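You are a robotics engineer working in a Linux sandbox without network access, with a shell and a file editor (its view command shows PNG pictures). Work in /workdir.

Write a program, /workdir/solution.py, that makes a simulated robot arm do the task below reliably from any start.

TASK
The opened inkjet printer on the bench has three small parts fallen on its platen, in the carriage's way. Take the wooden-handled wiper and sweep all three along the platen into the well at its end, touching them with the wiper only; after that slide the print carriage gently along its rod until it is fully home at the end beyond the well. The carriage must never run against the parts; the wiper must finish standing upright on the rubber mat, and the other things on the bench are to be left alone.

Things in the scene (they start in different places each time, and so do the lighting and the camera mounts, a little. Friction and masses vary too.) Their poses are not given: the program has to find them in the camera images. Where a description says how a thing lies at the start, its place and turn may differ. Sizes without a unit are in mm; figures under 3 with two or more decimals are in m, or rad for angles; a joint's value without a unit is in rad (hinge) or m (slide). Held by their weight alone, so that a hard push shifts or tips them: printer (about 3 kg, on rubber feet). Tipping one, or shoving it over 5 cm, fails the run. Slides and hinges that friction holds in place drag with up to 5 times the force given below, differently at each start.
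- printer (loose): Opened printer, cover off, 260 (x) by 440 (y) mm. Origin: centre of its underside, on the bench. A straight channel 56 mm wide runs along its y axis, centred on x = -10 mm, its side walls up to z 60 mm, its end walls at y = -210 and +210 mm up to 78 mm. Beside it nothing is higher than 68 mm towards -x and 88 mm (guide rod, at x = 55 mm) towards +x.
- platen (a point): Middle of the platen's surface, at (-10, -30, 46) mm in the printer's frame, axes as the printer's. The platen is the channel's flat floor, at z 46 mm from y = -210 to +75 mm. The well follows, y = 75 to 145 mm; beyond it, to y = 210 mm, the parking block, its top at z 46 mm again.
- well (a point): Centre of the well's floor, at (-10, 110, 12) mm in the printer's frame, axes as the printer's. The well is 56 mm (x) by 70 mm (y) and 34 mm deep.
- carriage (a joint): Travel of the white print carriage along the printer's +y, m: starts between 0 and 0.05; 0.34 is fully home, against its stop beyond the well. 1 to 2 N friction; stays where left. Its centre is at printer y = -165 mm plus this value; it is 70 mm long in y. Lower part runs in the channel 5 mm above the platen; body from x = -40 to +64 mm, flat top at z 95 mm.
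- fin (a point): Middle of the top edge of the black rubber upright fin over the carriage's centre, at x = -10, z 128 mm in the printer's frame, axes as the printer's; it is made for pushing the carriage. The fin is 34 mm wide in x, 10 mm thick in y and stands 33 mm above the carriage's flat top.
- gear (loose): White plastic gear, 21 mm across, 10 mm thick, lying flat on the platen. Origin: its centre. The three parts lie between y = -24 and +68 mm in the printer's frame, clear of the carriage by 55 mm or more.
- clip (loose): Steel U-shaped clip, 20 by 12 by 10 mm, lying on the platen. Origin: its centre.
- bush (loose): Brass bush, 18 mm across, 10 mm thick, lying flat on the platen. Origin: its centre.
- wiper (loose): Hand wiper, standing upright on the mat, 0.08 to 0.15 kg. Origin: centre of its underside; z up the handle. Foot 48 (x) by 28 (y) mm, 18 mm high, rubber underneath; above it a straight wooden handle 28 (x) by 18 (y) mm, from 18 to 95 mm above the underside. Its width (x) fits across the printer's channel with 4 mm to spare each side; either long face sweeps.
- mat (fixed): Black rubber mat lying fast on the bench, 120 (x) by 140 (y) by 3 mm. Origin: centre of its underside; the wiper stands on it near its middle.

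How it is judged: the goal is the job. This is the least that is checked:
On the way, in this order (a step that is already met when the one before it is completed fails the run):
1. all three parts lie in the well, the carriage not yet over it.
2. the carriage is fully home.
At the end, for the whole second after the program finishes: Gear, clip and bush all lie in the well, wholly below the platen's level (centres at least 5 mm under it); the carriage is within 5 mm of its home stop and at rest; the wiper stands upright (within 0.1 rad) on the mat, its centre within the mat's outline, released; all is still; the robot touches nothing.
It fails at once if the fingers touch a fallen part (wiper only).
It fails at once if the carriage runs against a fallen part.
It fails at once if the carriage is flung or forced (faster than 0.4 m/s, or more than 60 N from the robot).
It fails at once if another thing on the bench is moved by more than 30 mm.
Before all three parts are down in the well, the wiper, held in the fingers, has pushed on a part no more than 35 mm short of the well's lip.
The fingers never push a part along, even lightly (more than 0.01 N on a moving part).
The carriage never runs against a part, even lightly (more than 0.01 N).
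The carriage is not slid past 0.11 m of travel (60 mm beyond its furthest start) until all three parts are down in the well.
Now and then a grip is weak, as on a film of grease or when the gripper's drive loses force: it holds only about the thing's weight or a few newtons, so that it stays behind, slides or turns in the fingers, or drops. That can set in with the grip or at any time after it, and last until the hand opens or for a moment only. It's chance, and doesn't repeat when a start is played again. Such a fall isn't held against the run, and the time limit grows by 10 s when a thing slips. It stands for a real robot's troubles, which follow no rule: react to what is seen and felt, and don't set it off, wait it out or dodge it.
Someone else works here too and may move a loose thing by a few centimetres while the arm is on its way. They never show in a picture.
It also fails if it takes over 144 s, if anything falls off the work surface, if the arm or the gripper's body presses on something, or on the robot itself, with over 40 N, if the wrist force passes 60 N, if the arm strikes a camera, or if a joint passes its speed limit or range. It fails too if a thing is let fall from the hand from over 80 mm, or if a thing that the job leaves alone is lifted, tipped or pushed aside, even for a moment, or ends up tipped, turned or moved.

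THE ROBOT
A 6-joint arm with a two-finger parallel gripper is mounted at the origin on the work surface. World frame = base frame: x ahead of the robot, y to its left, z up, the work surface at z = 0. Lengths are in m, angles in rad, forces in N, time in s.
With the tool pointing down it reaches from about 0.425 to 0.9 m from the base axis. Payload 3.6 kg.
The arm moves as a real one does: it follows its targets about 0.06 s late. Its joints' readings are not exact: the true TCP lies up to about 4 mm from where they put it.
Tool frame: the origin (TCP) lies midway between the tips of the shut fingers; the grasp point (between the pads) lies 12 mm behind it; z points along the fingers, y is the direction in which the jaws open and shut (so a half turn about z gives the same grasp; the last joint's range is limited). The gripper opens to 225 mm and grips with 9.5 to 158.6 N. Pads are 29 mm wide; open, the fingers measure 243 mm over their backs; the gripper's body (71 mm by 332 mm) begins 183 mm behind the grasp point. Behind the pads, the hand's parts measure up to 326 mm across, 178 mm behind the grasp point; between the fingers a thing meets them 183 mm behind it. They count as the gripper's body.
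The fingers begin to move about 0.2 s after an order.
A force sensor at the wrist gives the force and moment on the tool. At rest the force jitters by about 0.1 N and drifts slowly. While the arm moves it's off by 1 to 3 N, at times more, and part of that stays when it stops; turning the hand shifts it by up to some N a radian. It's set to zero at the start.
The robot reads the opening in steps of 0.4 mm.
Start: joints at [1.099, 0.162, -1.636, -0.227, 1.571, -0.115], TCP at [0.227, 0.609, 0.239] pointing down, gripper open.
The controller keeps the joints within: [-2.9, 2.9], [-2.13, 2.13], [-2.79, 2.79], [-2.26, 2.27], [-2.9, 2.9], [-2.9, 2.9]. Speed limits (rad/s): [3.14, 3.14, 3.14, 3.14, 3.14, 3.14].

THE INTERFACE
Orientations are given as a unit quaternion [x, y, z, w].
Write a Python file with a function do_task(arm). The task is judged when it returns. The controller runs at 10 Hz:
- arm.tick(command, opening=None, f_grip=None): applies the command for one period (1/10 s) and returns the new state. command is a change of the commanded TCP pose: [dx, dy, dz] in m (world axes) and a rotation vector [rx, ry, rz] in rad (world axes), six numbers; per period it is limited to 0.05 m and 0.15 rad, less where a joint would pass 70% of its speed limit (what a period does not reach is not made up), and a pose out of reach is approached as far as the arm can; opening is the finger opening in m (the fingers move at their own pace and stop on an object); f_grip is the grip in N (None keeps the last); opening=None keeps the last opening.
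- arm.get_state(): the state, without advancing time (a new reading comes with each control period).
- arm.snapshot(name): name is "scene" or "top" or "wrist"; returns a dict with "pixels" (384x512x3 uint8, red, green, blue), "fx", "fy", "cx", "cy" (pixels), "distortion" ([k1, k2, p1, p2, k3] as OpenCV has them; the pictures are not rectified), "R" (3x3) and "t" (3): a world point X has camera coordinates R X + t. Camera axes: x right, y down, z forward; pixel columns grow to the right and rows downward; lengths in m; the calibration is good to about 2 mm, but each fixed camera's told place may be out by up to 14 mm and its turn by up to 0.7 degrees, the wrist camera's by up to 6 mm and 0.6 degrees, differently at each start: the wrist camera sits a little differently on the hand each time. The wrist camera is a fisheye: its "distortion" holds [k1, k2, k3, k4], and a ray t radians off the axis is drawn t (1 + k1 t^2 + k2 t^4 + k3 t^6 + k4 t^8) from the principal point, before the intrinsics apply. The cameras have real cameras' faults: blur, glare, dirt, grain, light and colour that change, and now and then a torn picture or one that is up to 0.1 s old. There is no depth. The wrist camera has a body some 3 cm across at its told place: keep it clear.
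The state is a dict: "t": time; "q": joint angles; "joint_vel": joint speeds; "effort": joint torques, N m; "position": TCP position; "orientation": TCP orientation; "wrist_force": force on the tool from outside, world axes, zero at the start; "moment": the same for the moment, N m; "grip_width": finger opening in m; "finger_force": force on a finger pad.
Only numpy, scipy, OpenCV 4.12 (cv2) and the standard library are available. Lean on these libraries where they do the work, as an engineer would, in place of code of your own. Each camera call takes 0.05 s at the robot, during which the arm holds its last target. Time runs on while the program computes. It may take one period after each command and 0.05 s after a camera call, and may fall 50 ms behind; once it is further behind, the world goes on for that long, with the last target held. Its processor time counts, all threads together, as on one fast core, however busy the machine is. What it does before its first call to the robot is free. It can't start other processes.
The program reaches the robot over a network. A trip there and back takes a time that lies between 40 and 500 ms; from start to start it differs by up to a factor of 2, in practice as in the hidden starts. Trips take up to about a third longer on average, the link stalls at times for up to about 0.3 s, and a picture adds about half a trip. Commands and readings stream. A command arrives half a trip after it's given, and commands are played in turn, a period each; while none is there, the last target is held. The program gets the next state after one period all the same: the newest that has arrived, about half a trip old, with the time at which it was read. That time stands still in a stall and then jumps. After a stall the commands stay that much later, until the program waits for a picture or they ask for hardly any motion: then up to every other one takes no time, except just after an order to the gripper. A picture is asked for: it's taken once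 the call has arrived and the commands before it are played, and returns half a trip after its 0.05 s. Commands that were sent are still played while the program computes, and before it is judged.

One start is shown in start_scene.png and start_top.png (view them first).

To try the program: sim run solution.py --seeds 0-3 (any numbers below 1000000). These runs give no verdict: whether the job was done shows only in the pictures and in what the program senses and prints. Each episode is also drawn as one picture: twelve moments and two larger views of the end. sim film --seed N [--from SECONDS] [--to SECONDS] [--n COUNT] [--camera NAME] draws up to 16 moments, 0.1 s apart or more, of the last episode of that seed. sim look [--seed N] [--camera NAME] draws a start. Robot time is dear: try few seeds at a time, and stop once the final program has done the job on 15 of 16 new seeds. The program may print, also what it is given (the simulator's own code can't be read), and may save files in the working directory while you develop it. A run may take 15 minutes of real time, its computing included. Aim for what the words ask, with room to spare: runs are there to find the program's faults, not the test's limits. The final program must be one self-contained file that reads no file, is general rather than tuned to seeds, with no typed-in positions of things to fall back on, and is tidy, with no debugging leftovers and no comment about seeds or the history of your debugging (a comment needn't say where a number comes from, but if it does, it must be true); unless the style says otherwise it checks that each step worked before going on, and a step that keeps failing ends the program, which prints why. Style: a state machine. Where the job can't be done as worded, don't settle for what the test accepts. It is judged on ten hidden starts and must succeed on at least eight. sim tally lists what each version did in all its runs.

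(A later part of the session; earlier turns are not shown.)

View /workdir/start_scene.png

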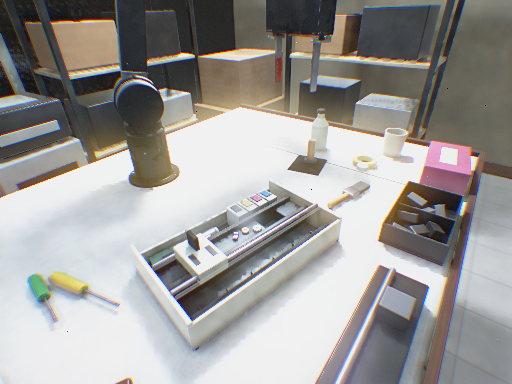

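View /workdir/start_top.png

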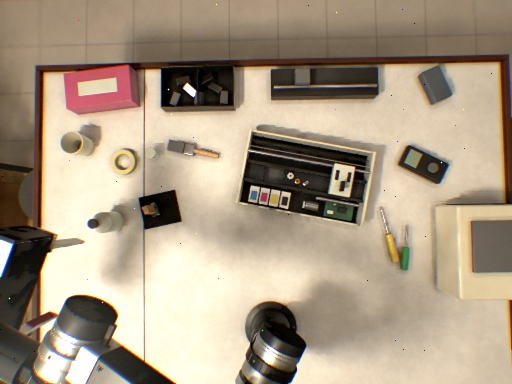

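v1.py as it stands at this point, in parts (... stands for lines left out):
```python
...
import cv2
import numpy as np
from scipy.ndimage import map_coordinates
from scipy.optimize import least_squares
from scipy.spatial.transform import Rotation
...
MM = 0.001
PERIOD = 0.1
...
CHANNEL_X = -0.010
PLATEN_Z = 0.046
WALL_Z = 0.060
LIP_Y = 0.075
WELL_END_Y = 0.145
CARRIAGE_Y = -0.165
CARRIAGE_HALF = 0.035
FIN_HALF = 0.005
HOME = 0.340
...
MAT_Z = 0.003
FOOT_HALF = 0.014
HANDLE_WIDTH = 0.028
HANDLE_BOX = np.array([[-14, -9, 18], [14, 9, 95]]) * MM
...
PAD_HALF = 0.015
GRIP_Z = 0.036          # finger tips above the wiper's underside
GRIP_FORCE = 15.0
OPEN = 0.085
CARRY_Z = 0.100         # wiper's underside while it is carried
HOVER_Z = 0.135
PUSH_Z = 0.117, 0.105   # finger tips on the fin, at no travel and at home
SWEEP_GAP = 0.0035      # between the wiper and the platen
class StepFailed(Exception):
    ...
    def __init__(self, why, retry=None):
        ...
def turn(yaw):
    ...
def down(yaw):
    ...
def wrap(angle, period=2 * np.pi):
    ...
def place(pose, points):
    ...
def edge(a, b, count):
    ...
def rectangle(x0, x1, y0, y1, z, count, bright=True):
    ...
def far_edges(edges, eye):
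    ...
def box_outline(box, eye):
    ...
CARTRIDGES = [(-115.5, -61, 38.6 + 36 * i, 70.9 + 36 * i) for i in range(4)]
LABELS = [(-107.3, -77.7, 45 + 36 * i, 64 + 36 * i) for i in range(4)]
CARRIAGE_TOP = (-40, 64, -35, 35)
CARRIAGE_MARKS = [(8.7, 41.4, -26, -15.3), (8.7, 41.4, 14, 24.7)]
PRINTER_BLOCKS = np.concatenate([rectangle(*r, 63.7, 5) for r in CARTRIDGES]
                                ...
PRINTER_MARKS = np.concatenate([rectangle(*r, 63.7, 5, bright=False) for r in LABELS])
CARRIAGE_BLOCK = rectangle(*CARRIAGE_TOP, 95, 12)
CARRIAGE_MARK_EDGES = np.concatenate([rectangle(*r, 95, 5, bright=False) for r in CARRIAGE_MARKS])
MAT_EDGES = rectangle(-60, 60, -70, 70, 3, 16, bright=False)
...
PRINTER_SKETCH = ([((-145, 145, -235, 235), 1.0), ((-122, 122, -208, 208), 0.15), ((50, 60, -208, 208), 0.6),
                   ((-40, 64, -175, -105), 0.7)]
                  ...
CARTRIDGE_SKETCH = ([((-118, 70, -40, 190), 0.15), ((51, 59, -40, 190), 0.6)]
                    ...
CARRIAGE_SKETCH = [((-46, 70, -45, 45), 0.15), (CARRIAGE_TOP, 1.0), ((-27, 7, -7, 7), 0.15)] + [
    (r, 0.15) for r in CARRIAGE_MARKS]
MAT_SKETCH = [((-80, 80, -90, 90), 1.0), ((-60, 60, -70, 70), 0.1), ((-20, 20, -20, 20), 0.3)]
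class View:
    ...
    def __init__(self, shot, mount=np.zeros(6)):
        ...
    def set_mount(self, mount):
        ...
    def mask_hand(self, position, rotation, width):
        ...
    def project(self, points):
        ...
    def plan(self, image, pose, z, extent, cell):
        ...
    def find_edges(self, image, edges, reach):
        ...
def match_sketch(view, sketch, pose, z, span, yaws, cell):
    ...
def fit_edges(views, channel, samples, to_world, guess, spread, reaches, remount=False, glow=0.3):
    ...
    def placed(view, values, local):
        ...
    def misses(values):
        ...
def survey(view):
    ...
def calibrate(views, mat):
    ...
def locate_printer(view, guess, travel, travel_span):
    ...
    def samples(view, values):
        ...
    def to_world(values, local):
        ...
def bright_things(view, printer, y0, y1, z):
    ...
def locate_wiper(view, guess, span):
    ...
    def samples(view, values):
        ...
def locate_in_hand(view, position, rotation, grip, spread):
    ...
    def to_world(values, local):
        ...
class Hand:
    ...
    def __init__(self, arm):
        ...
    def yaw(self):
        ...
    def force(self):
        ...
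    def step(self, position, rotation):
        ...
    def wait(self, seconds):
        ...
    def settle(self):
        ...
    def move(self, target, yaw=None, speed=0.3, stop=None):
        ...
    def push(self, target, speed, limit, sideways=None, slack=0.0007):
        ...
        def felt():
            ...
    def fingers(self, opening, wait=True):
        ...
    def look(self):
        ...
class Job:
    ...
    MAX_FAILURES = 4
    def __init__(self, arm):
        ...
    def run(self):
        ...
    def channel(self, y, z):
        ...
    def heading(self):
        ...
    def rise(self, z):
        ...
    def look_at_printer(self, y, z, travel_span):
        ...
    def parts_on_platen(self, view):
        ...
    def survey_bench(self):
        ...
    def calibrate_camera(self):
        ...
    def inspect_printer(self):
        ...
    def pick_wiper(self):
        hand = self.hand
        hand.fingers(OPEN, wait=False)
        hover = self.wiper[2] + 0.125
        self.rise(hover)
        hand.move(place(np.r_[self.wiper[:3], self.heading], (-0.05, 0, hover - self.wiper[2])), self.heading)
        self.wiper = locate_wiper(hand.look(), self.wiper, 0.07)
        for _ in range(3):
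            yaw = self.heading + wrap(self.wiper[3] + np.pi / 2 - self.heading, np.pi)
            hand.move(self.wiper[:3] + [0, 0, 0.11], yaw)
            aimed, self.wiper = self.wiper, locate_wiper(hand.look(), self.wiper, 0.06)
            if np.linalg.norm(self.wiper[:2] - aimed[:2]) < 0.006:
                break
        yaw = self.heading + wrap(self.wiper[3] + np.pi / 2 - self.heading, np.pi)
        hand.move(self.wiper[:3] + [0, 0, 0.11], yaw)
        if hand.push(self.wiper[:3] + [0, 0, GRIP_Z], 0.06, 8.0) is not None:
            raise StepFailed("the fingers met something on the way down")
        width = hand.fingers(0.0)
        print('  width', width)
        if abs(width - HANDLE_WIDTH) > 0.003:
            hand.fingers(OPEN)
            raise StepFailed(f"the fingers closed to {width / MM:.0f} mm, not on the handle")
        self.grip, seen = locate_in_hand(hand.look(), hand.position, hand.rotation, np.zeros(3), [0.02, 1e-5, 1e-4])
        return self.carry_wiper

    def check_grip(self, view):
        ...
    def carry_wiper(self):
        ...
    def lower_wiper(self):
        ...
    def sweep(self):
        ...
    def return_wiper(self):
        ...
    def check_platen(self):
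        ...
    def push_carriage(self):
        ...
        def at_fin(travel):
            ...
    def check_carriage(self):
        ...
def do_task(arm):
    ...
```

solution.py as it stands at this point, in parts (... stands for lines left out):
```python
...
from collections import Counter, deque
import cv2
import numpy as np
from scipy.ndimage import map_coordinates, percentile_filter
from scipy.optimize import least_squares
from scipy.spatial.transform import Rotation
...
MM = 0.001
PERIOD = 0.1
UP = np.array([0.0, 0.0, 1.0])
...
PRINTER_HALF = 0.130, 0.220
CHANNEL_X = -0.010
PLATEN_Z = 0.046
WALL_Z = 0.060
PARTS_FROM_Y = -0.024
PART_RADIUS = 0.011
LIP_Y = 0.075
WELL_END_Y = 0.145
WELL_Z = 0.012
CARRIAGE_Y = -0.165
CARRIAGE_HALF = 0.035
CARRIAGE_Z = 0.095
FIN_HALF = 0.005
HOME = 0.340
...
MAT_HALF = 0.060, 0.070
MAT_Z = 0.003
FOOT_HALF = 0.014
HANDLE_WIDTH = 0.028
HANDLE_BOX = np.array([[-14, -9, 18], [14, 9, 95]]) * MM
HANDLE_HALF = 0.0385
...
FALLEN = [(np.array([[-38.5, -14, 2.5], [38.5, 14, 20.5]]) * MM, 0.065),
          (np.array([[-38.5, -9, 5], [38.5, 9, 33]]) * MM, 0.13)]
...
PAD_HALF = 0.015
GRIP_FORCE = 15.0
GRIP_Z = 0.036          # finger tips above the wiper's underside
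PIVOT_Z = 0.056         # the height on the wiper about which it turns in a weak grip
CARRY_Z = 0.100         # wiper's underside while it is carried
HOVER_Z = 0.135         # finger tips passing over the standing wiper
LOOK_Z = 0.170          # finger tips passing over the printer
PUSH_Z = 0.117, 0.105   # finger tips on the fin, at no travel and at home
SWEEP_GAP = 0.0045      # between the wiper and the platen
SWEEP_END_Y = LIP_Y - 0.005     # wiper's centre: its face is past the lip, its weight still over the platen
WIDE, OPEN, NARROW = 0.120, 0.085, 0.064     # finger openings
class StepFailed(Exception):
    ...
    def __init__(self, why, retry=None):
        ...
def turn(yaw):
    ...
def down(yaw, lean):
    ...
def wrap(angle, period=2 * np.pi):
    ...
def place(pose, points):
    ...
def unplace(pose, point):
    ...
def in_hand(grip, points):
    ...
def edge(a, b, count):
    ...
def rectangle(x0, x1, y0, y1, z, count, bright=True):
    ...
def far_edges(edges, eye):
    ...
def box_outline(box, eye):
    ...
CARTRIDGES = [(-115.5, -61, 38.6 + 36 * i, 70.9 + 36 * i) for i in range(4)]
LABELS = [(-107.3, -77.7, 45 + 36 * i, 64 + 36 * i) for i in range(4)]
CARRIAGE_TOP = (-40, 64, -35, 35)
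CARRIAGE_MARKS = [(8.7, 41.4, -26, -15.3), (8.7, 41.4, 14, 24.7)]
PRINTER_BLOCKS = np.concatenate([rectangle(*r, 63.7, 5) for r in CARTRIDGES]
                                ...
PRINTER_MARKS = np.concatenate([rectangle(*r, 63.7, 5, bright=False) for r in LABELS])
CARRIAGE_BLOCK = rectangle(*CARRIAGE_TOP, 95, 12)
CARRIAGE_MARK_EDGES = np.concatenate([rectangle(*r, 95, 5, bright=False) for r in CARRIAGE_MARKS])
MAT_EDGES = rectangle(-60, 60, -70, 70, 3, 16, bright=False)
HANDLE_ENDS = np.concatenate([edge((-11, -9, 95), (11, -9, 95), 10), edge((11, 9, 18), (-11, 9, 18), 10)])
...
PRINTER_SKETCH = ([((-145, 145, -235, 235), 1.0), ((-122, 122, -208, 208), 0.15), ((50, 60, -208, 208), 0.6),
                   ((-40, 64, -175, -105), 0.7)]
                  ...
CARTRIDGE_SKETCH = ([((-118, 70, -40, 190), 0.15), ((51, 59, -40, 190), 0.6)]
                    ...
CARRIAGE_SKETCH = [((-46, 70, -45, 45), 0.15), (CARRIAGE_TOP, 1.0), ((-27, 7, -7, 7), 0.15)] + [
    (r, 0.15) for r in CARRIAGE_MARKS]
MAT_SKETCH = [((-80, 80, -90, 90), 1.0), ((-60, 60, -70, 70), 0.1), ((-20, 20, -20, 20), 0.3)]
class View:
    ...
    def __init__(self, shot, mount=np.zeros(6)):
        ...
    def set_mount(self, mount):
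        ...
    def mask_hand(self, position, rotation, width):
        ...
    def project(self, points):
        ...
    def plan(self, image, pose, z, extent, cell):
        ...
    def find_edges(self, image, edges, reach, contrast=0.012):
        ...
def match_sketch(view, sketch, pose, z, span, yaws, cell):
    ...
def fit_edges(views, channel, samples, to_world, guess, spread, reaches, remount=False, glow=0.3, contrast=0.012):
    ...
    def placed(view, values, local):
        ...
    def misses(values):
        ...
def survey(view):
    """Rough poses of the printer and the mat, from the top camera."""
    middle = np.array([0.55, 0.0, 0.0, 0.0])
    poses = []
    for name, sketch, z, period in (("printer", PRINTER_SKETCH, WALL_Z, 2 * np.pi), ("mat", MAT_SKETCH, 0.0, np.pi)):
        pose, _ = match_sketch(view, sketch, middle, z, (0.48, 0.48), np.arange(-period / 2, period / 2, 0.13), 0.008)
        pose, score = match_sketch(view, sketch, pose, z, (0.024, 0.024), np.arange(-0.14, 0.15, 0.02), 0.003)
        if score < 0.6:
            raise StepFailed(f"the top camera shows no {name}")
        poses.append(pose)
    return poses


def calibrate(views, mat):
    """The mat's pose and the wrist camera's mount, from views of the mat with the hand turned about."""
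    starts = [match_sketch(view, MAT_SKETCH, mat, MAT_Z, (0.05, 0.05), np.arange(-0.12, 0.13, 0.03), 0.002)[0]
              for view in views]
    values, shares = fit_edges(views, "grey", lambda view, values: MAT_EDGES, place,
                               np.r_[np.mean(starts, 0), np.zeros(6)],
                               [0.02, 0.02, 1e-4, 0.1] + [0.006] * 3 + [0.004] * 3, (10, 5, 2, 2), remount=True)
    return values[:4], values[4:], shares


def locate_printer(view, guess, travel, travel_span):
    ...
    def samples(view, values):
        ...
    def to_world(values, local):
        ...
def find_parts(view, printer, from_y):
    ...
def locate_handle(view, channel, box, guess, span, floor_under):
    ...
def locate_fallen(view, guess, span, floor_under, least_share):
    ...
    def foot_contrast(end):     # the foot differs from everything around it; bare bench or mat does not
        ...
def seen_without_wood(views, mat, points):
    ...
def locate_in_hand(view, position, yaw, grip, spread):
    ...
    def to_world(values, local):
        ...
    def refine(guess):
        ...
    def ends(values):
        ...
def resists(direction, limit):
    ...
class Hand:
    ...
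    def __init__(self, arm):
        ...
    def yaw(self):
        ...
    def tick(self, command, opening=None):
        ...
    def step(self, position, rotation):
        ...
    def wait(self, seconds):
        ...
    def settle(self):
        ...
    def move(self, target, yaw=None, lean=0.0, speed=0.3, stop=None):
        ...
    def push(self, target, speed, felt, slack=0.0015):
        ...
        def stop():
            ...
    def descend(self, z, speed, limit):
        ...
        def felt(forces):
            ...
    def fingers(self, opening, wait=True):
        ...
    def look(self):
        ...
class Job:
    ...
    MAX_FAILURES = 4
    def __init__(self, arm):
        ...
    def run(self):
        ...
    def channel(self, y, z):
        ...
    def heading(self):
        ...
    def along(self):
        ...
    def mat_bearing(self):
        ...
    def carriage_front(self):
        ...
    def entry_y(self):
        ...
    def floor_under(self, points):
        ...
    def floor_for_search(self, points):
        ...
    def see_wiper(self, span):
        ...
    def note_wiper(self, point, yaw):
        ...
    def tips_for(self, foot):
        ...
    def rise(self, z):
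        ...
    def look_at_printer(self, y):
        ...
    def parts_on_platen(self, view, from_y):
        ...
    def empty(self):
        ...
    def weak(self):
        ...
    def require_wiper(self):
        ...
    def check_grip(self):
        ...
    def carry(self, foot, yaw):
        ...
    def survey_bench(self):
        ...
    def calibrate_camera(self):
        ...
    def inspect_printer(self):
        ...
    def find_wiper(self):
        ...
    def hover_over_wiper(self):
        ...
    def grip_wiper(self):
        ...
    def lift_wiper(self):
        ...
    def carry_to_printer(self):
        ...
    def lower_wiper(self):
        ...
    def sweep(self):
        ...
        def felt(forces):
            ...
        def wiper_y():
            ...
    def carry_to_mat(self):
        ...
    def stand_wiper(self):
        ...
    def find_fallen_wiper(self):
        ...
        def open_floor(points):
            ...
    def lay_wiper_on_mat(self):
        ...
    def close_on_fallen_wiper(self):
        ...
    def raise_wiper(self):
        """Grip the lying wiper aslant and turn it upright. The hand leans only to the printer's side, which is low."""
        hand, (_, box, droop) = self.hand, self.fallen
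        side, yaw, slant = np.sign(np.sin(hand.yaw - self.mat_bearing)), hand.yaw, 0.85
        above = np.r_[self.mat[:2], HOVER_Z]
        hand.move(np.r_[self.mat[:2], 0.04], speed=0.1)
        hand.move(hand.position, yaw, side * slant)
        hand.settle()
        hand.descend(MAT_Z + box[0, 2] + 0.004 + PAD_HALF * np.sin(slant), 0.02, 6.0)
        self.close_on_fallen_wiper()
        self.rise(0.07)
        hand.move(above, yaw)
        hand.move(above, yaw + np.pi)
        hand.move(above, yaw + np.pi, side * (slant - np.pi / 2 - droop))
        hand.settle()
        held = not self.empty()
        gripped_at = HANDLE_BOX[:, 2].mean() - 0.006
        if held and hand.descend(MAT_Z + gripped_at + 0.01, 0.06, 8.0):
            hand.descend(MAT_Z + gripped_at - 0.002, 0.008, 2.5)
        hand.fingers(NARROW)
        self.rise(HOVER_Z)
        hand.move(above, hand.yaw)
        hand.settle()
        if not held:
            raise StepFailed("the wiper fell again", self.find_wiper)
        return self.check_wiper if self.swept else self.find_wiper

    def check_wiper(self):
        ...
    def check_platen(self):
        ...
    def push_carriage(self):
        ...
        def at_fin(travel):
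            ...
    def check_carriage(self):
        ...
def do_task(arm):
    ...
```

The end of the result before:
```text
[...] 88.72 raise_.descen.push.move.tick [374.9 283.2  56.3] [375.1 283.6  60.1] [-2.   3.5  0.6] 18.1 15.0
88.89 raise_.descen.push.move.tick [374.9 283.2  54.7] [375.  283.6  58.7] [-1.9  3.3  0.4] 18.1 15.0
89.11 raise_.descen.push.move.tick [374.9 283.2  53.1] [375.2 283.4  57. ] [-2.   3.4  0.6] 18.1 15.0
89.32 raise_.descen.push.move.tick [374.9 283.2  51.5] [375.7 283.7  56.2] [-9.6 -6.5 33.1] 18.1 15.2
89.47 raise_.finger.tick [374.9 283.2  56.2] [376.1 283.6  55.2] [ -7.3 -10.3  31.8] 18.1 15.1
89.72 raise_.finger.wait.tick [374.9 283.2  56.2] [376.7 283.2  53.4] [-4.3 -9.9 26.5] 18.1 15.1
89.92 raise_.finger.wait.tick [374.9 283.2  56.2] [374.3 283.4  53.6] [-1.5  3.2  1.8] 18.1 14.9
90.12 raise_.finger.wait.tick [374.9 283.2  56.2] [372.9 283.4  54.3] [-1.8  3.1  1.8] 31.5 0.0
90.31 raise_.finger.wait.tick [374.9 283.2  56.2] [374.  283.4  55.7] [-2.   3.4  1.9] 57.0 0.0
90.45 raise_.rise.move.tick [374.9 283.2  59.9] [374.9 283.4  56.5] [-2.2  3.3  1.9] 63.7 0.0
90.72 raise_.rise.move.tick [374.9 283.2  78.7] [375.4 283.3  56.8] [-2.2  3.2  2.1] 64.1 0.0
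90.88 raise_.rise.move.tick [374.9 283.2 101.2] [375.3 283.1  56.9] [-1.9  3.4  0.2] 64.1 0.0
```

```bash
cd /workdir; python3 - <<'E'
s=open('solution.py').read()
s=s.replace("gripped_at + 0.01, 0.06, 8.0)","gripped_at + 0.012, 0.06, 8.0)").replace("gripped_at - 0.002, 0.008, 2.5)","gripped_at + 0.004, 0.01, 2.5)")
open('solution.py','w').write(s)
E
awk 'length>120{print FILENAME": "FNR}' solution.py; wc -l solution.py; sed -n '1,75p;375,900p' solution.py
```

```text
solution.py: 769
997 solution.py
"""Sweep three fallen parts into a printer's well with a wiper, then push the carriage home.

The top camera finds the printer and the mat roughly. The wrist camera, whose mount is first
calibrated on the mat, measures everything else by fitting edge models to its pictures.
Moves near things are slow and watch the wrist force. Units are m, rad, N and s unless marked mm.
"""
from collections import Counter, deque

import cv2
import numpy as np
from scipy.ndimage import map_coordinates, percentile_filter
from scipy.optimize import least_squares
from scipy.spatial.transform import Rotation

cv2.setNumThreads(1)

MM = 0.001
PERIOD = 0.1
UP = np.array([0.0, 0.0, 1.0])

# Printer, in its own frame.
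PRINTER_HALF = 0.130, 0.220
CHANNEL_X = -0.010
PLATEN_Z = 0.046
WALL_Z = 0.060
PARTS_FROM_Y = -0.024
PART_RADIUS = 0.011
LIP_Y = 0.075
WELL_END_Y = 0.145
WELL_Z = 0.012
CARRIAGE_Y = -0.165
CARRIAGE_HALF = 0.035
CARRIAGE_Z = 0.095
FIN_HALF = 0.005
HOME = 0.340

# Wiper and mat.
MAT_HALF = 0.060, 0.070
MAT_Z = 0.003
FOOT_HALF = 0.014
HANDLE_WIDTH = 0.028
HANDLE_BOX = np.array([[-14, -9, 18], [14, 9, 95]]) * MM
HANDLE_HALF = 0.0385
# Fallen on its broad or its narrow side: the handle's box (x along it), and its droop from foot to end.
FALLEN = [(np.array([[-38.5, -14, 2.5], [38.5, 14, 20.5]]) * MM, 0.065),
          (np.array([[-38.5, -9, 5], [38.5, 9, 33]]) * MM, 0.13)]

# How the hand works.
PAD_HALF = 0.015
GRIP_FORCE = 15.0
GRIP_Z = 0.036          # finger tips above the wiper's underside
PIVOT_Z = 0.056         # the height on the wiper about which it turns in a weak grip
CARRY_Z = 0.100         # wiper's underside while it is carried
HOVER_Z = 0.135         # finger tips passing over the standing wiper
LOOK_Z = 0.170          # finger tips passing over the printer
PUSH_Z = 0.117, 0.105   # finger tips on the fin, at no travel and at home
SWEEP_GAP = 0.0045      # between the wiper and the platen
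SWEEP_END_Y = LIP_Y - 0.005     # wiper's centre: its face is past the lip, its weight still over the platen
WIDE, OPEN, NARROW = 0.120, 0.085, 0.064     # finger openings


class StepFailed(Exception):
    """A step did not work; `retry` is the state to go on from, if not the same one."""

    def __init__(self, why, retry=None):
        super().__init__(why)
        self.retry = retry


# ---------------------------------------------------------------- geometry

def turn(yaw):
    return Rotation.from_euler("z", yaw)


            contrast = cv2.filter2D(wood, -1, np.float32(shape / shape.sum() - ring / ring.sum()))
            scores = map_coordinates(contrast, (pixels - low).T[::-1], order=1) * likely
            if scores.max() > best[0]:
                best = scores.max(), np.r_[spots[scores.argmax()], yaw]
        score, pose = best
    pose, shares = fit_edges([view], channel, lambda view, values: box_outline(box, unplace(values, view.eye)),
                             place, pose, [0.01, 0.01, 1e-4, 0.3], (3, 2, 2))
    return pose, shares[0] if score > 0.06 else 0.0


def locate_fallen(view, guess, span, floor_under, least_share):
    """The fallen wiper: the pose of its handle (x towards the foot), the handle's box and its droop."""
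    fits = [locate_handle(view, "tan", box, guess, span, floor_under) + (box, droop) for box, droop in FALLEN]
    pose, share, box, droop = max(fits, key=lambda fit: fit[1])
    if share < least_share:
        return None

    def foot_contrast(end):     # the foot differs from everything around it; bare bench or mat does not
        spots = [(end * (HANDLE_HALF + ahead), side, box[1, 2] + 0.008)
                 for ahead, side in ((0.009, 0), (0.04, 0), (0.009, 0.04), (0.009, -0.04))]
        shades = map_coordinates(view.grey, view.project(place(pose, spots)).T[::-1], order=1, mode="nearest")
        return abs(shades[1:] - shades[0]).min()

    return pose + [0, 0, 0, np.pi * (foot_contrast(-1) > foot_contrast(1))], box, droop


def seen_without_wood(views, mat, points):
    """Which points some of the views show, with nothing wood-coloured near them in any of them."""
    over_mat = place(mat, [(x, y, z) for x in (-0.06, 0.06) for y in (-0.07, 0.07) for z in (0, 0.1)])
    seen, wood = np.zeros((2, len(points)), bool)
    for view in views:
        clear = cv2.fillConvexPoly(view.free.copy(), cv2.convexHull(view.project(over_mat).astype(np.int32)), 0)
        tan = cv2.dilate(cv2.blur(view.tan * clear, (5, 5)), np.ones((11, 11), np.uint8))
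        pixels = view.project(points).T[::-1]
        seen |= map_coordinates(clear, pixels, order=0) > 0
        wood |= map_coordinates(tan, pixels, order=0) > 0.09
    return seen & ~wood


def locate_in_hand(view, position, yaw, grip, spread):
    """How the wiper sits in the fingers, from the handle's two ends in the picture; None if not seen.

    The parameters are those of in_hand, then how much thicker the handle looks than it is. Two ends
    settle two of them: `spread` says which.
    """
    def to_world(values, local):
        grown = local + np.sign(local) * [0, values[3], 0]
        return place(np.r_[position, yaw - np.pi / 2], in_hand(values, grown))

    def refine(guess):
        values, shares = fit_edges([view], "tan", lambda *_: HANDLE_ENDS, to_world, guess, spread, (3, 2),
                                   glow=0.01, contrast=0.035)
        return values if shares[0] > 0.6 else None

    def ends(values):
        return view.project(to_world(values, np.array([[0, 9, 18], [0, -9, 95]]) * MM))

    near = refine(grip)
    if near is not None:
        return near
    # It has moved a long way: take the stretch of rows between the fingers that holds the most wood.
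    column, top = round(ends(grip)[:, 0].mean()), 150
    profile = view.tan[top:255, column - 5:column + 6].mean(1)
    total = np.r_[0, np.cumsum(profile - 0.5 * np.percentile(profile, 88))]
    rows = np.add(np.unravel_index(np.triu(total - total[:, None]).argmax(), (len(total),) * 2), top - 0.5)
    steps = least_squares(lambda s: np.r_[ends(grip + s * spread)[:, 1] - rows, 0.3 * s], np.zeros(4)).x
    return refine(grip + steps * spread)


# ---------------------------------------------------------------- motion

def resists(direction, limit):
    """A test for Hand.push: the force against a move in `direction` has grown by `limit`."""
    return lambda forces: -forces[-1] @ direction > limit


class Hand:
    """The arm as a hand that points down, with the commanded pose kept here."""

    def __init__(self, arm):
        self.arm = arm
        self.state = arm.get_state()
        self.position = np.array(self.state["position"], float)
        self.rotation = Rotation.from_quat(self.state["orientation"])
        self.mount = np.zeros(6)
        self.forces = deque([np.zeros(3)], maxlen=3)
        self.last_held = self.position      # where the fingers last pressed on something

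    @property
    def yaw(self):
        x, y, _ = self.rotation.apply((1, 0, 0))
        return np.arctan2(y, x)

    def tick(self, command, opening=None):
        self.state = self.arm.tick(command, opening, None if opening is None else GRIP_FORCE)
        self.forces.append(np.array(self.state["wrist_force"]))
        if self.state["finger_force"] > 1.0:
            self.last_held = np.array(self.state["position"])

    def step(self, position, rotation):
        command = np.r_[position - self.position, (rotation * self.rotation.inv()).as_rotvec()]
        self.position, self.rotation = np.array(position, float), rotation
        self.tick(command)

    def wait(self, seconds):
        for _ in range(round(seconds / PERIOD)):
            self.tick(np.zeros(6))

    def settle(self):
        """Wait until the readings show the arm at rest at its target, making up any motion that was lost."""
        for _ in range(20):
            self.wait(PERIOD)
            still = np.abs(self.state["joint_vel"]).max() < 0.02
            if still and np.linalg.norm(self.state["position"] - self.position) < 0.003:
                return
        if still and self.forces[-1][2] < 8.0:
            target, wanted = self.position, self.rotation
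            self.position = np.array(self.state["position"], float)
            self.rotation = Rotation.from_quat(self.state["orientation"])
            self.move(target, speed=0.1)
            self.step(target, wanted)

    def move(self, target, yaw=None, lean=0.0, speed=0.3, stop=None):
        """Go straight to `target`, gathering and losing speed smoothly. False if stop() cut it short."""
        start, rotation, shift = self.position, self.rotation, np.asarray(target) - self.position
        swing, tilt = 0.0, np.zeros(3)
        if yaw is not None:     # headings are counted from the arm's direction, to keep the last joint in range
            before, after = np.arctan2(start[1], start[0]), np.arctan2(target[1], target[0])
            swing = after + wrap(yaw - after) - before - wrap(self.yaw - before)
            tilt = (down(self.yaw, lean) * rotation.inv()).as_rotvec()
        distance = np.linalg.norm(shift)
        cruise = max(distance / speed, abs(swing) / 1.35, np.linalg.norm(tilt) / 0.8, PERIOD)
        ramp = min(cruise, max(distance / cruise / 0.5, abs(swing) / cruise / 2.5,
                               np.linalg.norm(tilt) / cruise / 1.5))
        rates = np.convolve(np.ones(int(np.ceil(cruise / PERIOD))), np.ones(int(ramp / PERIOD) + 1))
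        for share in np.cumsum(rates) / rates.sum():
            self.step(start + share * shift, turn(share * swing) * Rotation.from_rotvec(share * tilt) * rotation)
            if stop and stop():
                return False
        return True

    def push(self, target, speed, felt, slack=0.0015):
        """Move towards `target` until felt(the changes of force so far) says stop; True if the way was free.

        The readings come late, so after a stop the target is drawn back to where the force was felt.
        """
        heading = (target - self.position) / max(np.linalg.norm(target - self.position), 1e-9)
        rest, forces = np.mean(self.forces, 0), []

        def stop():
            forces.append(self.forces[-1] - rest)
            return felt(np.array(forces))

        if self.move(target, speed=speed, stop=stop):
            for _ in range(15):
                self.wait(PERIOD)
                if stop():
                    break
                if (target - self.state["position"]) @ heading < slack:
                    return True
            else:
                return True
        self.move(self.position - heading * max((self.position - self.state["position"]) @ heading, 0), speed=0.1)
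        return False

    def descend(self, z, speed, limit):
        """Go down to z; False if the hand meets `limit` more force on the way, or is already bearing down."""
        def felt(forces):
            return forces[-1, 2] > limit or self.forces[-1][2] > limit + 6.0

        return self.push(np.r_[self.position[:2], z], speed, felt)

    def fingers(self, opening, wait=True):
        """Order an opening and, with `wait`, return the width at which the fingers stop."""
        self.tick(np.zeros(6), opening)
        widths = [self.state["grip_width"]]
        while wait and len(widths) < 30:
            self.wait(PERIOD)
            widths.append(self.state["grip_width"])
            if abs(widths[-1] - opening) < 0.002 or (
                    len(widths) > 4 and np.ptp(widths[-3:]) < 0.0005 and abs(widths[-1] - widths[0]) > 0.005):
                break
        return widths[-1]

    def look(self):
        """A wrist picture, taken once the arm has come to rest."""
        self.wait(0.5)
        view = View(self.arm.snapshot("wrist"), self.mount)
        self.state = self.arm.get_state()
        view.mask_hand(self.position, self.rotation, self.state["grip_width"])
        return view


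# ---------------------------------------------------------------- the task

class Job:
    """The state machine: each state is a method that returns the next state or raises StepFailed."""

    MAX_FAILURES = 4

    def __init__(self, arm):
        self.hand = Hand(arm)
        self.printer = self.mat = self.wiper = None     # poses: x, y, z, yaw
        self.travel = 0.025         # of the carriage; to begin with, the middle of its starting range
        self.pushed_from = None     # its travel before the last push
        self.first_part_y = PARTS_FROM_Y
        self.grip = None            # how the held wiper was last seen to sit: see locate_in_hand
        self.stand = None           # the nearest place where the held wiper can be stood
        self.first_views = []       # the bench around the mat before anything was touched
        self.fallen = None          # see locate_fallen
        self.swept = False

    def run(self):
        state, failures = self.survey_bench, Counter()
        while state:
            name = state.__name__
            print(f"{self.hand.state['t']:5.1f} s  {name}")
            try:
                state = state()
            except StepFailed as failure:
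                failures[name] += 1
                print(f"         {failure}")
                if failures[name] >= self.MAX_FAILURES:
                    print(f"Giving up: {name} keeps failing ({failure}).")
                    return
                state = failure.retry or state
        print("Done: the parts are in the well, the carriage is home and the wiper stands on the mat.")

    # ---- shared by the states

    def channel(self, y, z):
        """A point over the channel's centre line."""
        return place(self.printer, (CHANNEL_X, y, z))

    @property
    def heading(self):
        """The hand's yaw over the printer: jaws across the channel, camera towards the well."""
        return self.printer[3] + np.pi / 2

    @property
    def along(self):
        """The channel's direction, towards the well."""
        return turn(self.printer[3]).apply((0, 1, 0))

    @property
    def mat_bearing(self):
        return np.arctan2(self.mat[1], self.mat[0])

    @property
    def carriage_front(self):
        return CARRIAGE_Y + self.travel + CARRIAGE_HALF

    @property
    def entry_y(self):
        """Where the wiper goes down: behind the parts, but no nearer to the carriage than to them."""
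        return max(self.first_part_y - FOOT_HALF - 0.013, (self.carriage_front + self.first_part_y) / 2)

    def floor_under(self, points):
        """Height of the surface on which a wiper would stand at each point; NaN where there is none."""
        x, y, _ = unplace(self.printer, points).T
        on_mat = np.all(abs(unplace(self.mat, points)[..., :2]) < MAT_HALF, axis=-1)
        in_printer = (abs(x) < PRINTER_HALF[0]) & (abs(y) < PRINTER_HALF[1])
        in_channel = in_printer & (abs(x - CHANNEL_X) < 0.012)
        in_well = in_channel & (LIP_Y + 0.005 < y) & (y < WELL_END_Y)
        return np.select([in_well, in_channel, in_printer, on_mat], [WELL_Z, PLATEN_Z, np.nan, MAT_Z], 0.0)

    def floor_for_search(self, points):
        """As floor_under, but without the parts of the bench where other wooden things could be taken for it."""
        floor = self.floor_under(points)
        bare = seen_without_wood(self.first_views, self.mat, points * [1, 1, 0] + 0.012 * UP)
        return np.where((floor == 0) & ~bare, np.nan, floor)

    def see_wiper(self, span):
        for _ in range(2):
            pose, share = locate_handle(self.hand.look(), "wood", HANDLE_BOX, self.wiper, span, self.floor_for_search)
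            if share > 0.6:
                return self.note_wiper(pose, pose[3])
        raise StepFailed("no standing wiper is seen", None if self.grip is None else self.find_fallen_wiper)

    def note_wiper(self, point, yaw):
        self.wiper = np.r_[point[:2], np.nan_to_num(self.floor_under(point[:3]), nan=PLATEN_Z), yaw]

    def tips_for(self, foot):
        """Where the finger tips must be for the wiper's underside to be at `foot`."""
        return foot + (GRIP_Z + max(self.grip[1], 0.0)) * UP

    def rise(self, z):
        if self.hand.position[2] < z - MM:
            self.hand.move(np.r_[self.hand.position[:2], z], speed=0.12)

    def look_at_printer(self, y):
        """Measure the printer and its carriage with the hand empty, the fingers over the channel at y."""
        self.hand.fingers(WIDE, wait=False)
        self.rise(LOOK_Z)
        self.hand.move(self.channel(y, LOOK_Z), self.heading)
        view = self.hand.look()
        self.printer, self.travel = locate_printer(view, self.printer, self.travel, 0.04)
        return view

    def parts_on_platen(self, view, from_y):
        parts = find_parts(view, self.printer, from_y)
        self.first_part_y = min([PARTS_FROM_Y] + [y - PART_RADIUS for y in parts])
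        return parts

    def empty(self):
        return self.hand.state["grip_width"] < HANDLE_WIDTH / 2

    def weak(self):
        return self.hand.state["finger_force"] < 0.7 * GRIP_FORCE

    def require_wiper(self):
        if self.empty():
            self.note_wiper(self.hand.last_held, self.hand.yaw - np.pi / 2)
            raise StepFailed("the wiper is no longer in the fingers", self.find_wiper)

    def check_grip(self):
        """Look, and make sure the wiper still sits in the fingers as it was taken. Returns the view."""
        hand = self.hand
        for _ in range(2):      # a second picture confirms bad news
            view = hand.look()
            self.require_wiper()
            grip = locate_in_hand(view, hand.position, hand.yaw, self.grip, [1e-5, 0.03, 0.3, 1e-5])
            if grip is not None and abs(grip[1]) < 0.01 and abs(grip[2]) < 0.08 and not self.weak():
                return view
        if grip is not None:
            self.grip = grip
        raise StepFailed(f"the grip is not sound (slid {self.grip[1] / MM:.0f} mm, tilted {self.grip[2]:.2f} rad, "
                         f"{hand.state['finger_force']:.0f} N)", self.stand_wiper)

    def carry(self, foot, yaw):
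        """Take the wiper at carrying height to above `foot`."""
        target = self.tips_for(np.r_[foot[:2], CARRY_Z])
        self.rise(target[2])
        self.hand.move(target, yaw, speed=0.22, stop=self.empty)
        self.require_wiper()

    # ---- the states

    def survey_bench(self):
        self.hand.fingers(OPEN, wait=False)
        self.printer, self.mat = survey(View(self.hand.arm.snapshot("top")))
        return self.calibrate_camera

    def calibrate_camera(self):
        """View the fixed mat with the hand turned about, at two heights and from one side."""
        hand, views, high = self.hand, [], 0.26
        self.rise(high)
        for z, swing, back in ((high, 1.2, 0.0), (high, -1.9, 0.06), (HOVER_Z, -1.9, 0.0), (HOVER_Z, -0.35, 0.03),
                               (HOVER_Z, 1.2, 0.02), (LOOK_Z, 1.2, 0.22)):
            yaw = self.mat_bearing + swing
            if z == LOOK_Z:
                hand.fingers(0.0, wait=False)   # this view also records the bench, so they should hide little
            hand.move(place(np.r_[self.mat[:3], yaw], (-back, 0, z)), yaw)
            views.append(hand.look())
        mat, mount, shares = calibrate(views, self.mat)
        if np.sort(shares)[1] < 0.7:
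            raise StepFailed("the views of the mat do not agree", self.survey_bench)
        self.mat, hand.mount, self.first_views = mat, mount, views
        self.wiper = np.r_[mat[:2], MAT_Z, mat[3]]
        return self.inspect_printer

    def inspect_printer(self):
        self.parts_on_platen(self.look_at_printer(-0.11), self.carriage_front + 0.015)
        return self.find_wiper

    def find_wiper(self):
        """Find the standing wiper and hover over it until it is seen to be between the fingers."""
        hand = self.hand
        hand.fingers(OPEN, wait=False)
        height = max(self.wiper[2] + HOVER_Z, HOVER_Z if self.wiper[2] <= MAT_Z else LOOK_Z)
        self.rise(height)
        hand.move(place(np.r_[self.wiper[:2], 0, self.heading], (-0.05, 0, height)), self.heading)
        self.see_wiper(0.08)
        for _ in range(3):
            aimed = self.wiper
            self.hover_over_wiper()
            self.see_wiper(0.06)
            if np.linalg.norm(self.wiper[:2] - aimed[:2]) < 0.006:
                return self.grip_wiper
        raise StepFailed("the wiper is not seen twice in one place")

    def hover_over_wiper(self):
        target = self.wiper[:3] + [0, 0, HANDLE_BOX[1, 2] + 0.015]
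        self.rise(target[2])
        self.hand.move(target, self.heading + wrap(self.wiper[3] + np.pi / 2 - self.heading, np.pi))

    def grip_wiper(self):
        hand, floor = self.hand, self.wiper[2]
        hand.fingers(NARROW if floor > MAT_Z else OPEN, wait=False)
        self.hover_over_wiper()
        slide = WALL_Z + 0.008 - GRIP_Z - floor if floor == WELL_Z else 0.0     # fingers stay out of the well
        if not hand.descend(floor + GRIP_Z + slide, 0.05, 8.0):
            raise StepFailed("the fingers met something on the way down", self.find_wiper)
        width = hand.fingers(0.0)
        grip = locate_in_hand(hand.look(), hand.position, hand.yaw, np.array([0, slide, 0, 0]), [0.02, 1e-5, 1e-4, 0.002])
        if abs(width - HANDLE_WIDTH) > 0.003 or grip is None or abs(grip[0]) > 0.007:
            hand.fingers(NARROW)
            raise StepFailed(f"the fingers, {width / MM:.0f} mm apart, are not squarely on the handle",
                             self.find_wiper if width > HANDLE_WIDTH / 2 else self.find_fallen_wiper)
        if self.weak():
            hand.fingers(NARROW)
            raise StepFailed("the fingers do not press as hard as ordered", self.find_wiper)
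        self.grip = grip
        self.stand = self.wiper[:3].copy() if floor != WELL_Z else np.r_[self.mat[:2], MAT_Z]
        return self.lift_wiper

    def lift_wiper(self):
        self.hand.move(self.tips_for(np.r_[self.hand.position[:2], CARRY_Z]), speed=0.12, stop=self.weak)
        self.check_grip()
        return self.carry_to_mat if self.swept else self.carry_to_printer

    def carry_to_printer(self):
        """Bring the wiper over the channel and look again, in case anything was moved meanwhile."""
        for _ in range(3):
            self.stand = self.channel(self.entry_y, PLATEN_Z)
            self.carry(self.stand, self.heading)
            view = self.check_grip()
            self.printer, _ = locate_printer(view, self.printer, self.travel, 0)
            ahead = unplace(self.printer, self.hand.position)[1] + 0.012
            self.parts_on_platen(view, np.clip(ahead, self.carriage_front + 0.015, 0.03))
            if np.linalg.norm(self.channel(self.entry_y, PLATEN_Z) - self.stand) < 0.006:
                return self.lower_wiper
        raise StepFailed("the printer is not seen twice in one place")

    def lower_wiper(self):
        hand = self.hand
        if self.first_part_y - self.carriage_front < 2 * FOOT_HALF + 0.008:
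            raise StepFailed("there is no room for the wiper between the carriage and the parts", self.carry_to_printer)
        self.stand = self.channel(self.entry_y, PLATEN_Z)
        self.carry(self.stand, self.heading)
        free = hand.descend(WALL_Z + 0.008 + GRIP_Z, 0.08, 8.0) and hand.descend(
            PLATEN_Z + SWEEP_GAP + GRIP_Z, 0.012, 4.0)
        self.check_grip()
        if free:
            return self.sweep
        if hand.position[2] - GRIP_Z > PLATEN_Z + 0.008:
            raise StepFailed("the wiper met something above the platen", self.lift_wiper)
        raise StepFailed("the wiper hangs lower than it was taken", self.stand_wiper)

    def sweep(self):
        """One stroke towards the well, cut short if the wiper jams or seems to rest on the platen."""
        hand = self.hand
        drag = UP - self.along      # a wiper that rests on the platen is borne up and held back

        def felt(forces):
            return (np.linalg.norm(forces[-1]) > 7.0 or self.weak()
                    or (len(forces) > 4 and forces[-4:].mean(0) @ drag > 1.2))

        def wiper_y():
            return unplace(self.printer, hand.position)[1]

        start = wiper_y()
        goal = min(start + 0.065, SWEEP_END_Y)
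        hand.wait(0.3)
        rest = np.mean(hand.forces, 0)
        free = hand.push(self.tips_for(self.channel(goal, PLATEN_Z + SWEEP_GAP)), 0.035, felt)
        jammed = not free and np.linalg.norm(np.array(hand.forces) - rest, axis=1).max() > 7.0
        if jammed or wiper_y() > SWEEP_END_Y - 0.002:
            self.swept = not jammed
            back = max(wiper_y() - 0.015, self.entry_y)
            hand.move(self.tips_for(self.channel(back, PLATEN_Z + SWEEP_GAP)), speed=0.04)
        try:
            self.check_grip()
        finally:    # a slipped wiper trails: it is to be stood where its foot is
            foot_y = wiper_y() + min(in_hand(self.grip, np.zeros(3))[1], 0.0)
            self.stand = self.channel(max(foot_y, self.entry_y), PLATEN_Z)
        if self.swept:
            return self.lift_wiper
        if jammed:
            raise StepFailed("the sweep jammed", self.lift_wiper)
        if wiper_y() < start + 0.003:
            raise StepFailed("the wiper drags", self.stand_wiper)
        return self.sweep

    def carry_to_mat(self):
        self.stand = np.r_[self.mat[:2], MAT_Z]
        self.carry(self.stand, self.heading)
        self.check_grip()
        return self.stand_wiper

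    def stand_wiper(self):
        """Set the wiper down at the nearest safe place and let go: to be gripped afresh, or for good."""
        hand = self.hand
        target = self.tips_for(self.stand + 0.002 * UP)
        if np.linalg.norm(target[:2] - hand.position[:2]) > 0.05:
            self.carry(self.stand, hand.yaw)
        hand.move(np.r_[target[:2], hand.position[2]], speed=0.04)
        hand.settle()
        slow_from = target[2] + (0.018 if self.stand[2] > MAT_Z else 0.008)
        free = hand.position[2] <= slow_from or hand.descend(slow_from, 0.08, 8.0)
        if free and hand.position[2] > target[2]:
            hand.descend(target[2], 0.012, 3.0)
        hand.fingers(NARROW)
        self.wiper = np.r_[self.stand, hand.yaw - np.pi / 2]
        return self.check_wiper if self.swept and self.stand[2] == MAT_Z else self.find_wiper

    def find_fallen_wiper(self):
        """Look for the wiper lying on the bench or the mat."""
        hand = self.hand

        def open_floor(points):
            floor = self.floor_for_search(points)
            return np.where(floor <= MAT_Z, floor, np.nan)

        guess = self.wiper
        hand.fingers(OPEN, wait=False)
        for back, z, span, least in ((0.14, 0.24, 0.17, 0.25), (0.08, LOOK_Z, 0.04, 0.75)):    # wide, then from above
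            self.rise(LOOK_Z)
            hand.move(place(np.r_[guess[:2], 0, self.heading], (-back, 0, z)), self.heading)
            self.fallen = locate_fallen(hand.look(), guess, span, open_floor, least)
            if self.fallen is None:
                raise StepFailed("the wiper is not seen lying where it could be picked up", self.find_wiper)
            guess = self.fallen[0]
        return self.lay_wiper_on_mat

    def lay_wiper_on_mat(self):
        """Take the fallen wiper from above and lay it on the mat, across the arm's direction."""
        hand, (pose, box, _) = self.hand, self.fallen
        facing = np.cos(pose[3] - np.arctan2(pose[1], pose[0])) > -0.5      # else the last joint would run out
        flip = 0.0 if facing else np.pi
        spot = place(pose, (0.006, 0, box[0, 2] + 0.005))
        hand.fingers(NARROW, wait=False)
        hand.move(np.r_[spot[:2], CARRY_Z], pose[3] + flip)
        hand.settle()
        if not hand.descend(spot[2], 0.05, 6.0):
            raise StepFailed("the fingers met something beside the fallen wiper", self.find_fallen_wiper)
```

```bash
cd /workdir; python3 - <<'E'
s=open('solution.py').read()
def R(a,b,n=1):
    global s
    assert s.count(a)>=1,a
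    s=s.replace(a,b)
R("np.mean(starts, 0)","np.median(starts, 0)")
R("    middle = np.array([0.55, 0.0, 0.0, 0.0])\n","    middle = np.array([0.55, 0.0, 0.0, 0.0])    # of the area searched, which covers the arm's reach ahead\n")
R('''        while wait and len(widths) < 30:
            self.wait(PERIOD)
            widths.append(self.state["grip_width"])
''','''        for _ in range(30 if wait else 0):
            read_at = self.state["t"]
            self.wait(PERIOD)
            if self.state["t"] > read_at + PERIOD / 2:      # else the link has stalled
                widths.append(self.state["grip_width"])
''')
R("height = max(self.wiper[2] + HOVER_Z, HOVER_Z if self.wiper[2] <= MAT_Z else LOOK_Z)","height = HOVER_Z if self.wiper[2] <= MAT_Z else LOOK_Z + 0.01")
R('''        self.rise(target[2])
        self.hand.move(target, self.heading + wrap(self.wiper[3] + np.pi / 2 - self.heading, np.pi))
''','''        yaw = self.heading + wrap(self.wiper[3] + np.pi / 2 - self.heading, np.pi)
        if abs(wrap(yaw - np.arctan2(target[1], target[0]))) > 2.65:    # the last joint would run out
            yaw += np.pi
        self.rise(target[2])
        self.hand.move(target, yaw)
''')
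R('''        grip = locate_in_hand(hand.look(), hand.position, hand.yaw, np.array([0, slide, 0, 0]), [0.02, 1e-5, 1e-4, 0.002])
''','''        grip = locate_in_hand(hand.look(), hand.position, hand.yaw, np.array([0, slide, 0, 0]),
                              [0.02, 1e-5, 1e-4, 0.002])
''')
R('''        free = hand.descend(WALL_Z + 0.008 + GRIP_Z, 0.08, 8.0) and hand.descend(
            PLATEN_Z + SWEEP_GAP + GRIP_Z, 0.012, 4.0)
''','''        free = (hand.descend(WALL_Z + 0.008 + GRIP_Z, 0.08, 8.0)
                and hand.descend(PLATEN_Z + SWEEP_GAP + GRIP_Z, 0.012, 4.0))
''')
R('print("Done: the parts are in the well, the carriage is home and the wiper stands on the mat.")','print("Done: the platen is swept clear, the carriage is home and the wiper stands on the mat.")')
open('solution.py','w').write(s)
E
sim run solution.py --seeds 100-107 > r1.txt; grep -v " s  [a-z_]*$\|printed:" r1.txt
```

```text
seed 100: ran (93.07 s, 1.67 s of it while the program computed)
  peaks (forces smoothed over 0.04 s; joint_speed as a share of its limit): {'wrist_N': 10.05, 'joint_speed': 0.44}
             carriage seen at 339.7 mm
    Done: the platen is swept clear, the carriage is home and the wiper stands on the mat.
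seed 101: ran (82.42 s, 1.67 s of it while the program computed)
  peaks (forces smoothed over 0.04 s; joint_speed as a share of its limit): {'wrist_N': 11.71, 'joint_speed': 0.44}
             carriage seen at 339.4 mm
    Done: the platen is swept clear, the carriage is home and the wiper stands on the mat.
seed 102: ran (58.83 s, 2.12 s of it while the program computed)
  peaks (forces smoothed over 0.04 s; joint_speed as a share of its limit): {'wrist_N': 8.11, 'joint_speed': 0.44}
             the grip is not sound (slid -0 mm, tilted 0.00 rad, 15 N)
             the printer is not recognised (6% of its edges fit)
             the printer is not recognised (8% of its edges fit)
             the printer is not recognised (5% of its edges fit)
             the printer is not recognised (5% of its edges fit)
    Giving up: carry_to_printer keeps failing (the printer is not recognised (5% of its edges fit)).
seed 103: ran (90.24 s, 1.61 s of it while the program computed)
  peaks (forces smoothed over 0.04 s; joint_speed as a share of its limit): {'wrist_N': 12.88, 'joint_speed': 0.44}
             carriage seen at 339.8 mm
    Done: the platen is swept clear, the carriage is home and the wiper stands on the mat.
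seed 104: ran (91.7 s, 2.1 s of it while the program computed)
  peaks (forces smoothed over 0.04 s; joint_speed as a share of its limit): {'wrist_N': 11.19, 'joint_speed': 0.44}
             the fingers do not press as hard as ordered
             carriage seen at 339.2 mm
    Done: the platen is swept clear, the carriage is home and the wiper stands on the mat.
seed 105: ran (88.37 s, 1.63 s of it while the program computed)
  peaks (forces smoothed over 0.04 s; joint_speed as a share of its limit): {'wrist_N': 13.71, 'joint_speed': 0.44}
             carriage seen at 340.1 mm
    Done: the platen is swept clear, the carriage is home and the wiper stands on the mat.
seed 106: ran (84.28 s, 1.63 s of it while the program computed)
  peaks (forces smoothed over 0.04 s; joint_speed as a share of its limit): {'wrist_N': 14.88, 'joint_speed': 0.44}
             carriage seen at 339.7 mm
    Done: the platen is swept clear, the carriage is home and the wiper stands on the mat.
seed 107: ran (81.78 s, 1.66 s of it while the program computed)
  peaks (forces smoothed over 0.04 s; joint_speed as a share of its limit): {'wrist_N': 9.55, 'joint_speed': 0.44}
             carriage seen at 340.1 mm
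    Done: the platen is swept clear, the carriage is home and the wiper stands on the mat.
seed 100 drawn, picture: /workdir/pics/film_40_100.png
seed 101 drawn, picture: /workdir/pics/film_40_101.png
seed 102 drawn, picture: /workdir/pics/film_40_102.png
seed 103 drawn, picture: /workdir/pics/film_40_103.png
seed 104 drawn, picture: /workdir/pics/film_40_104.png
seed 105 drawn, picture: /workdir/pics/film_40_105.png
seed 106 drawn, picture: /workdir/pics/film_40_106.png
seed 107 drawn, picture: /workdir/pics/film_40_107.png
8 run
```

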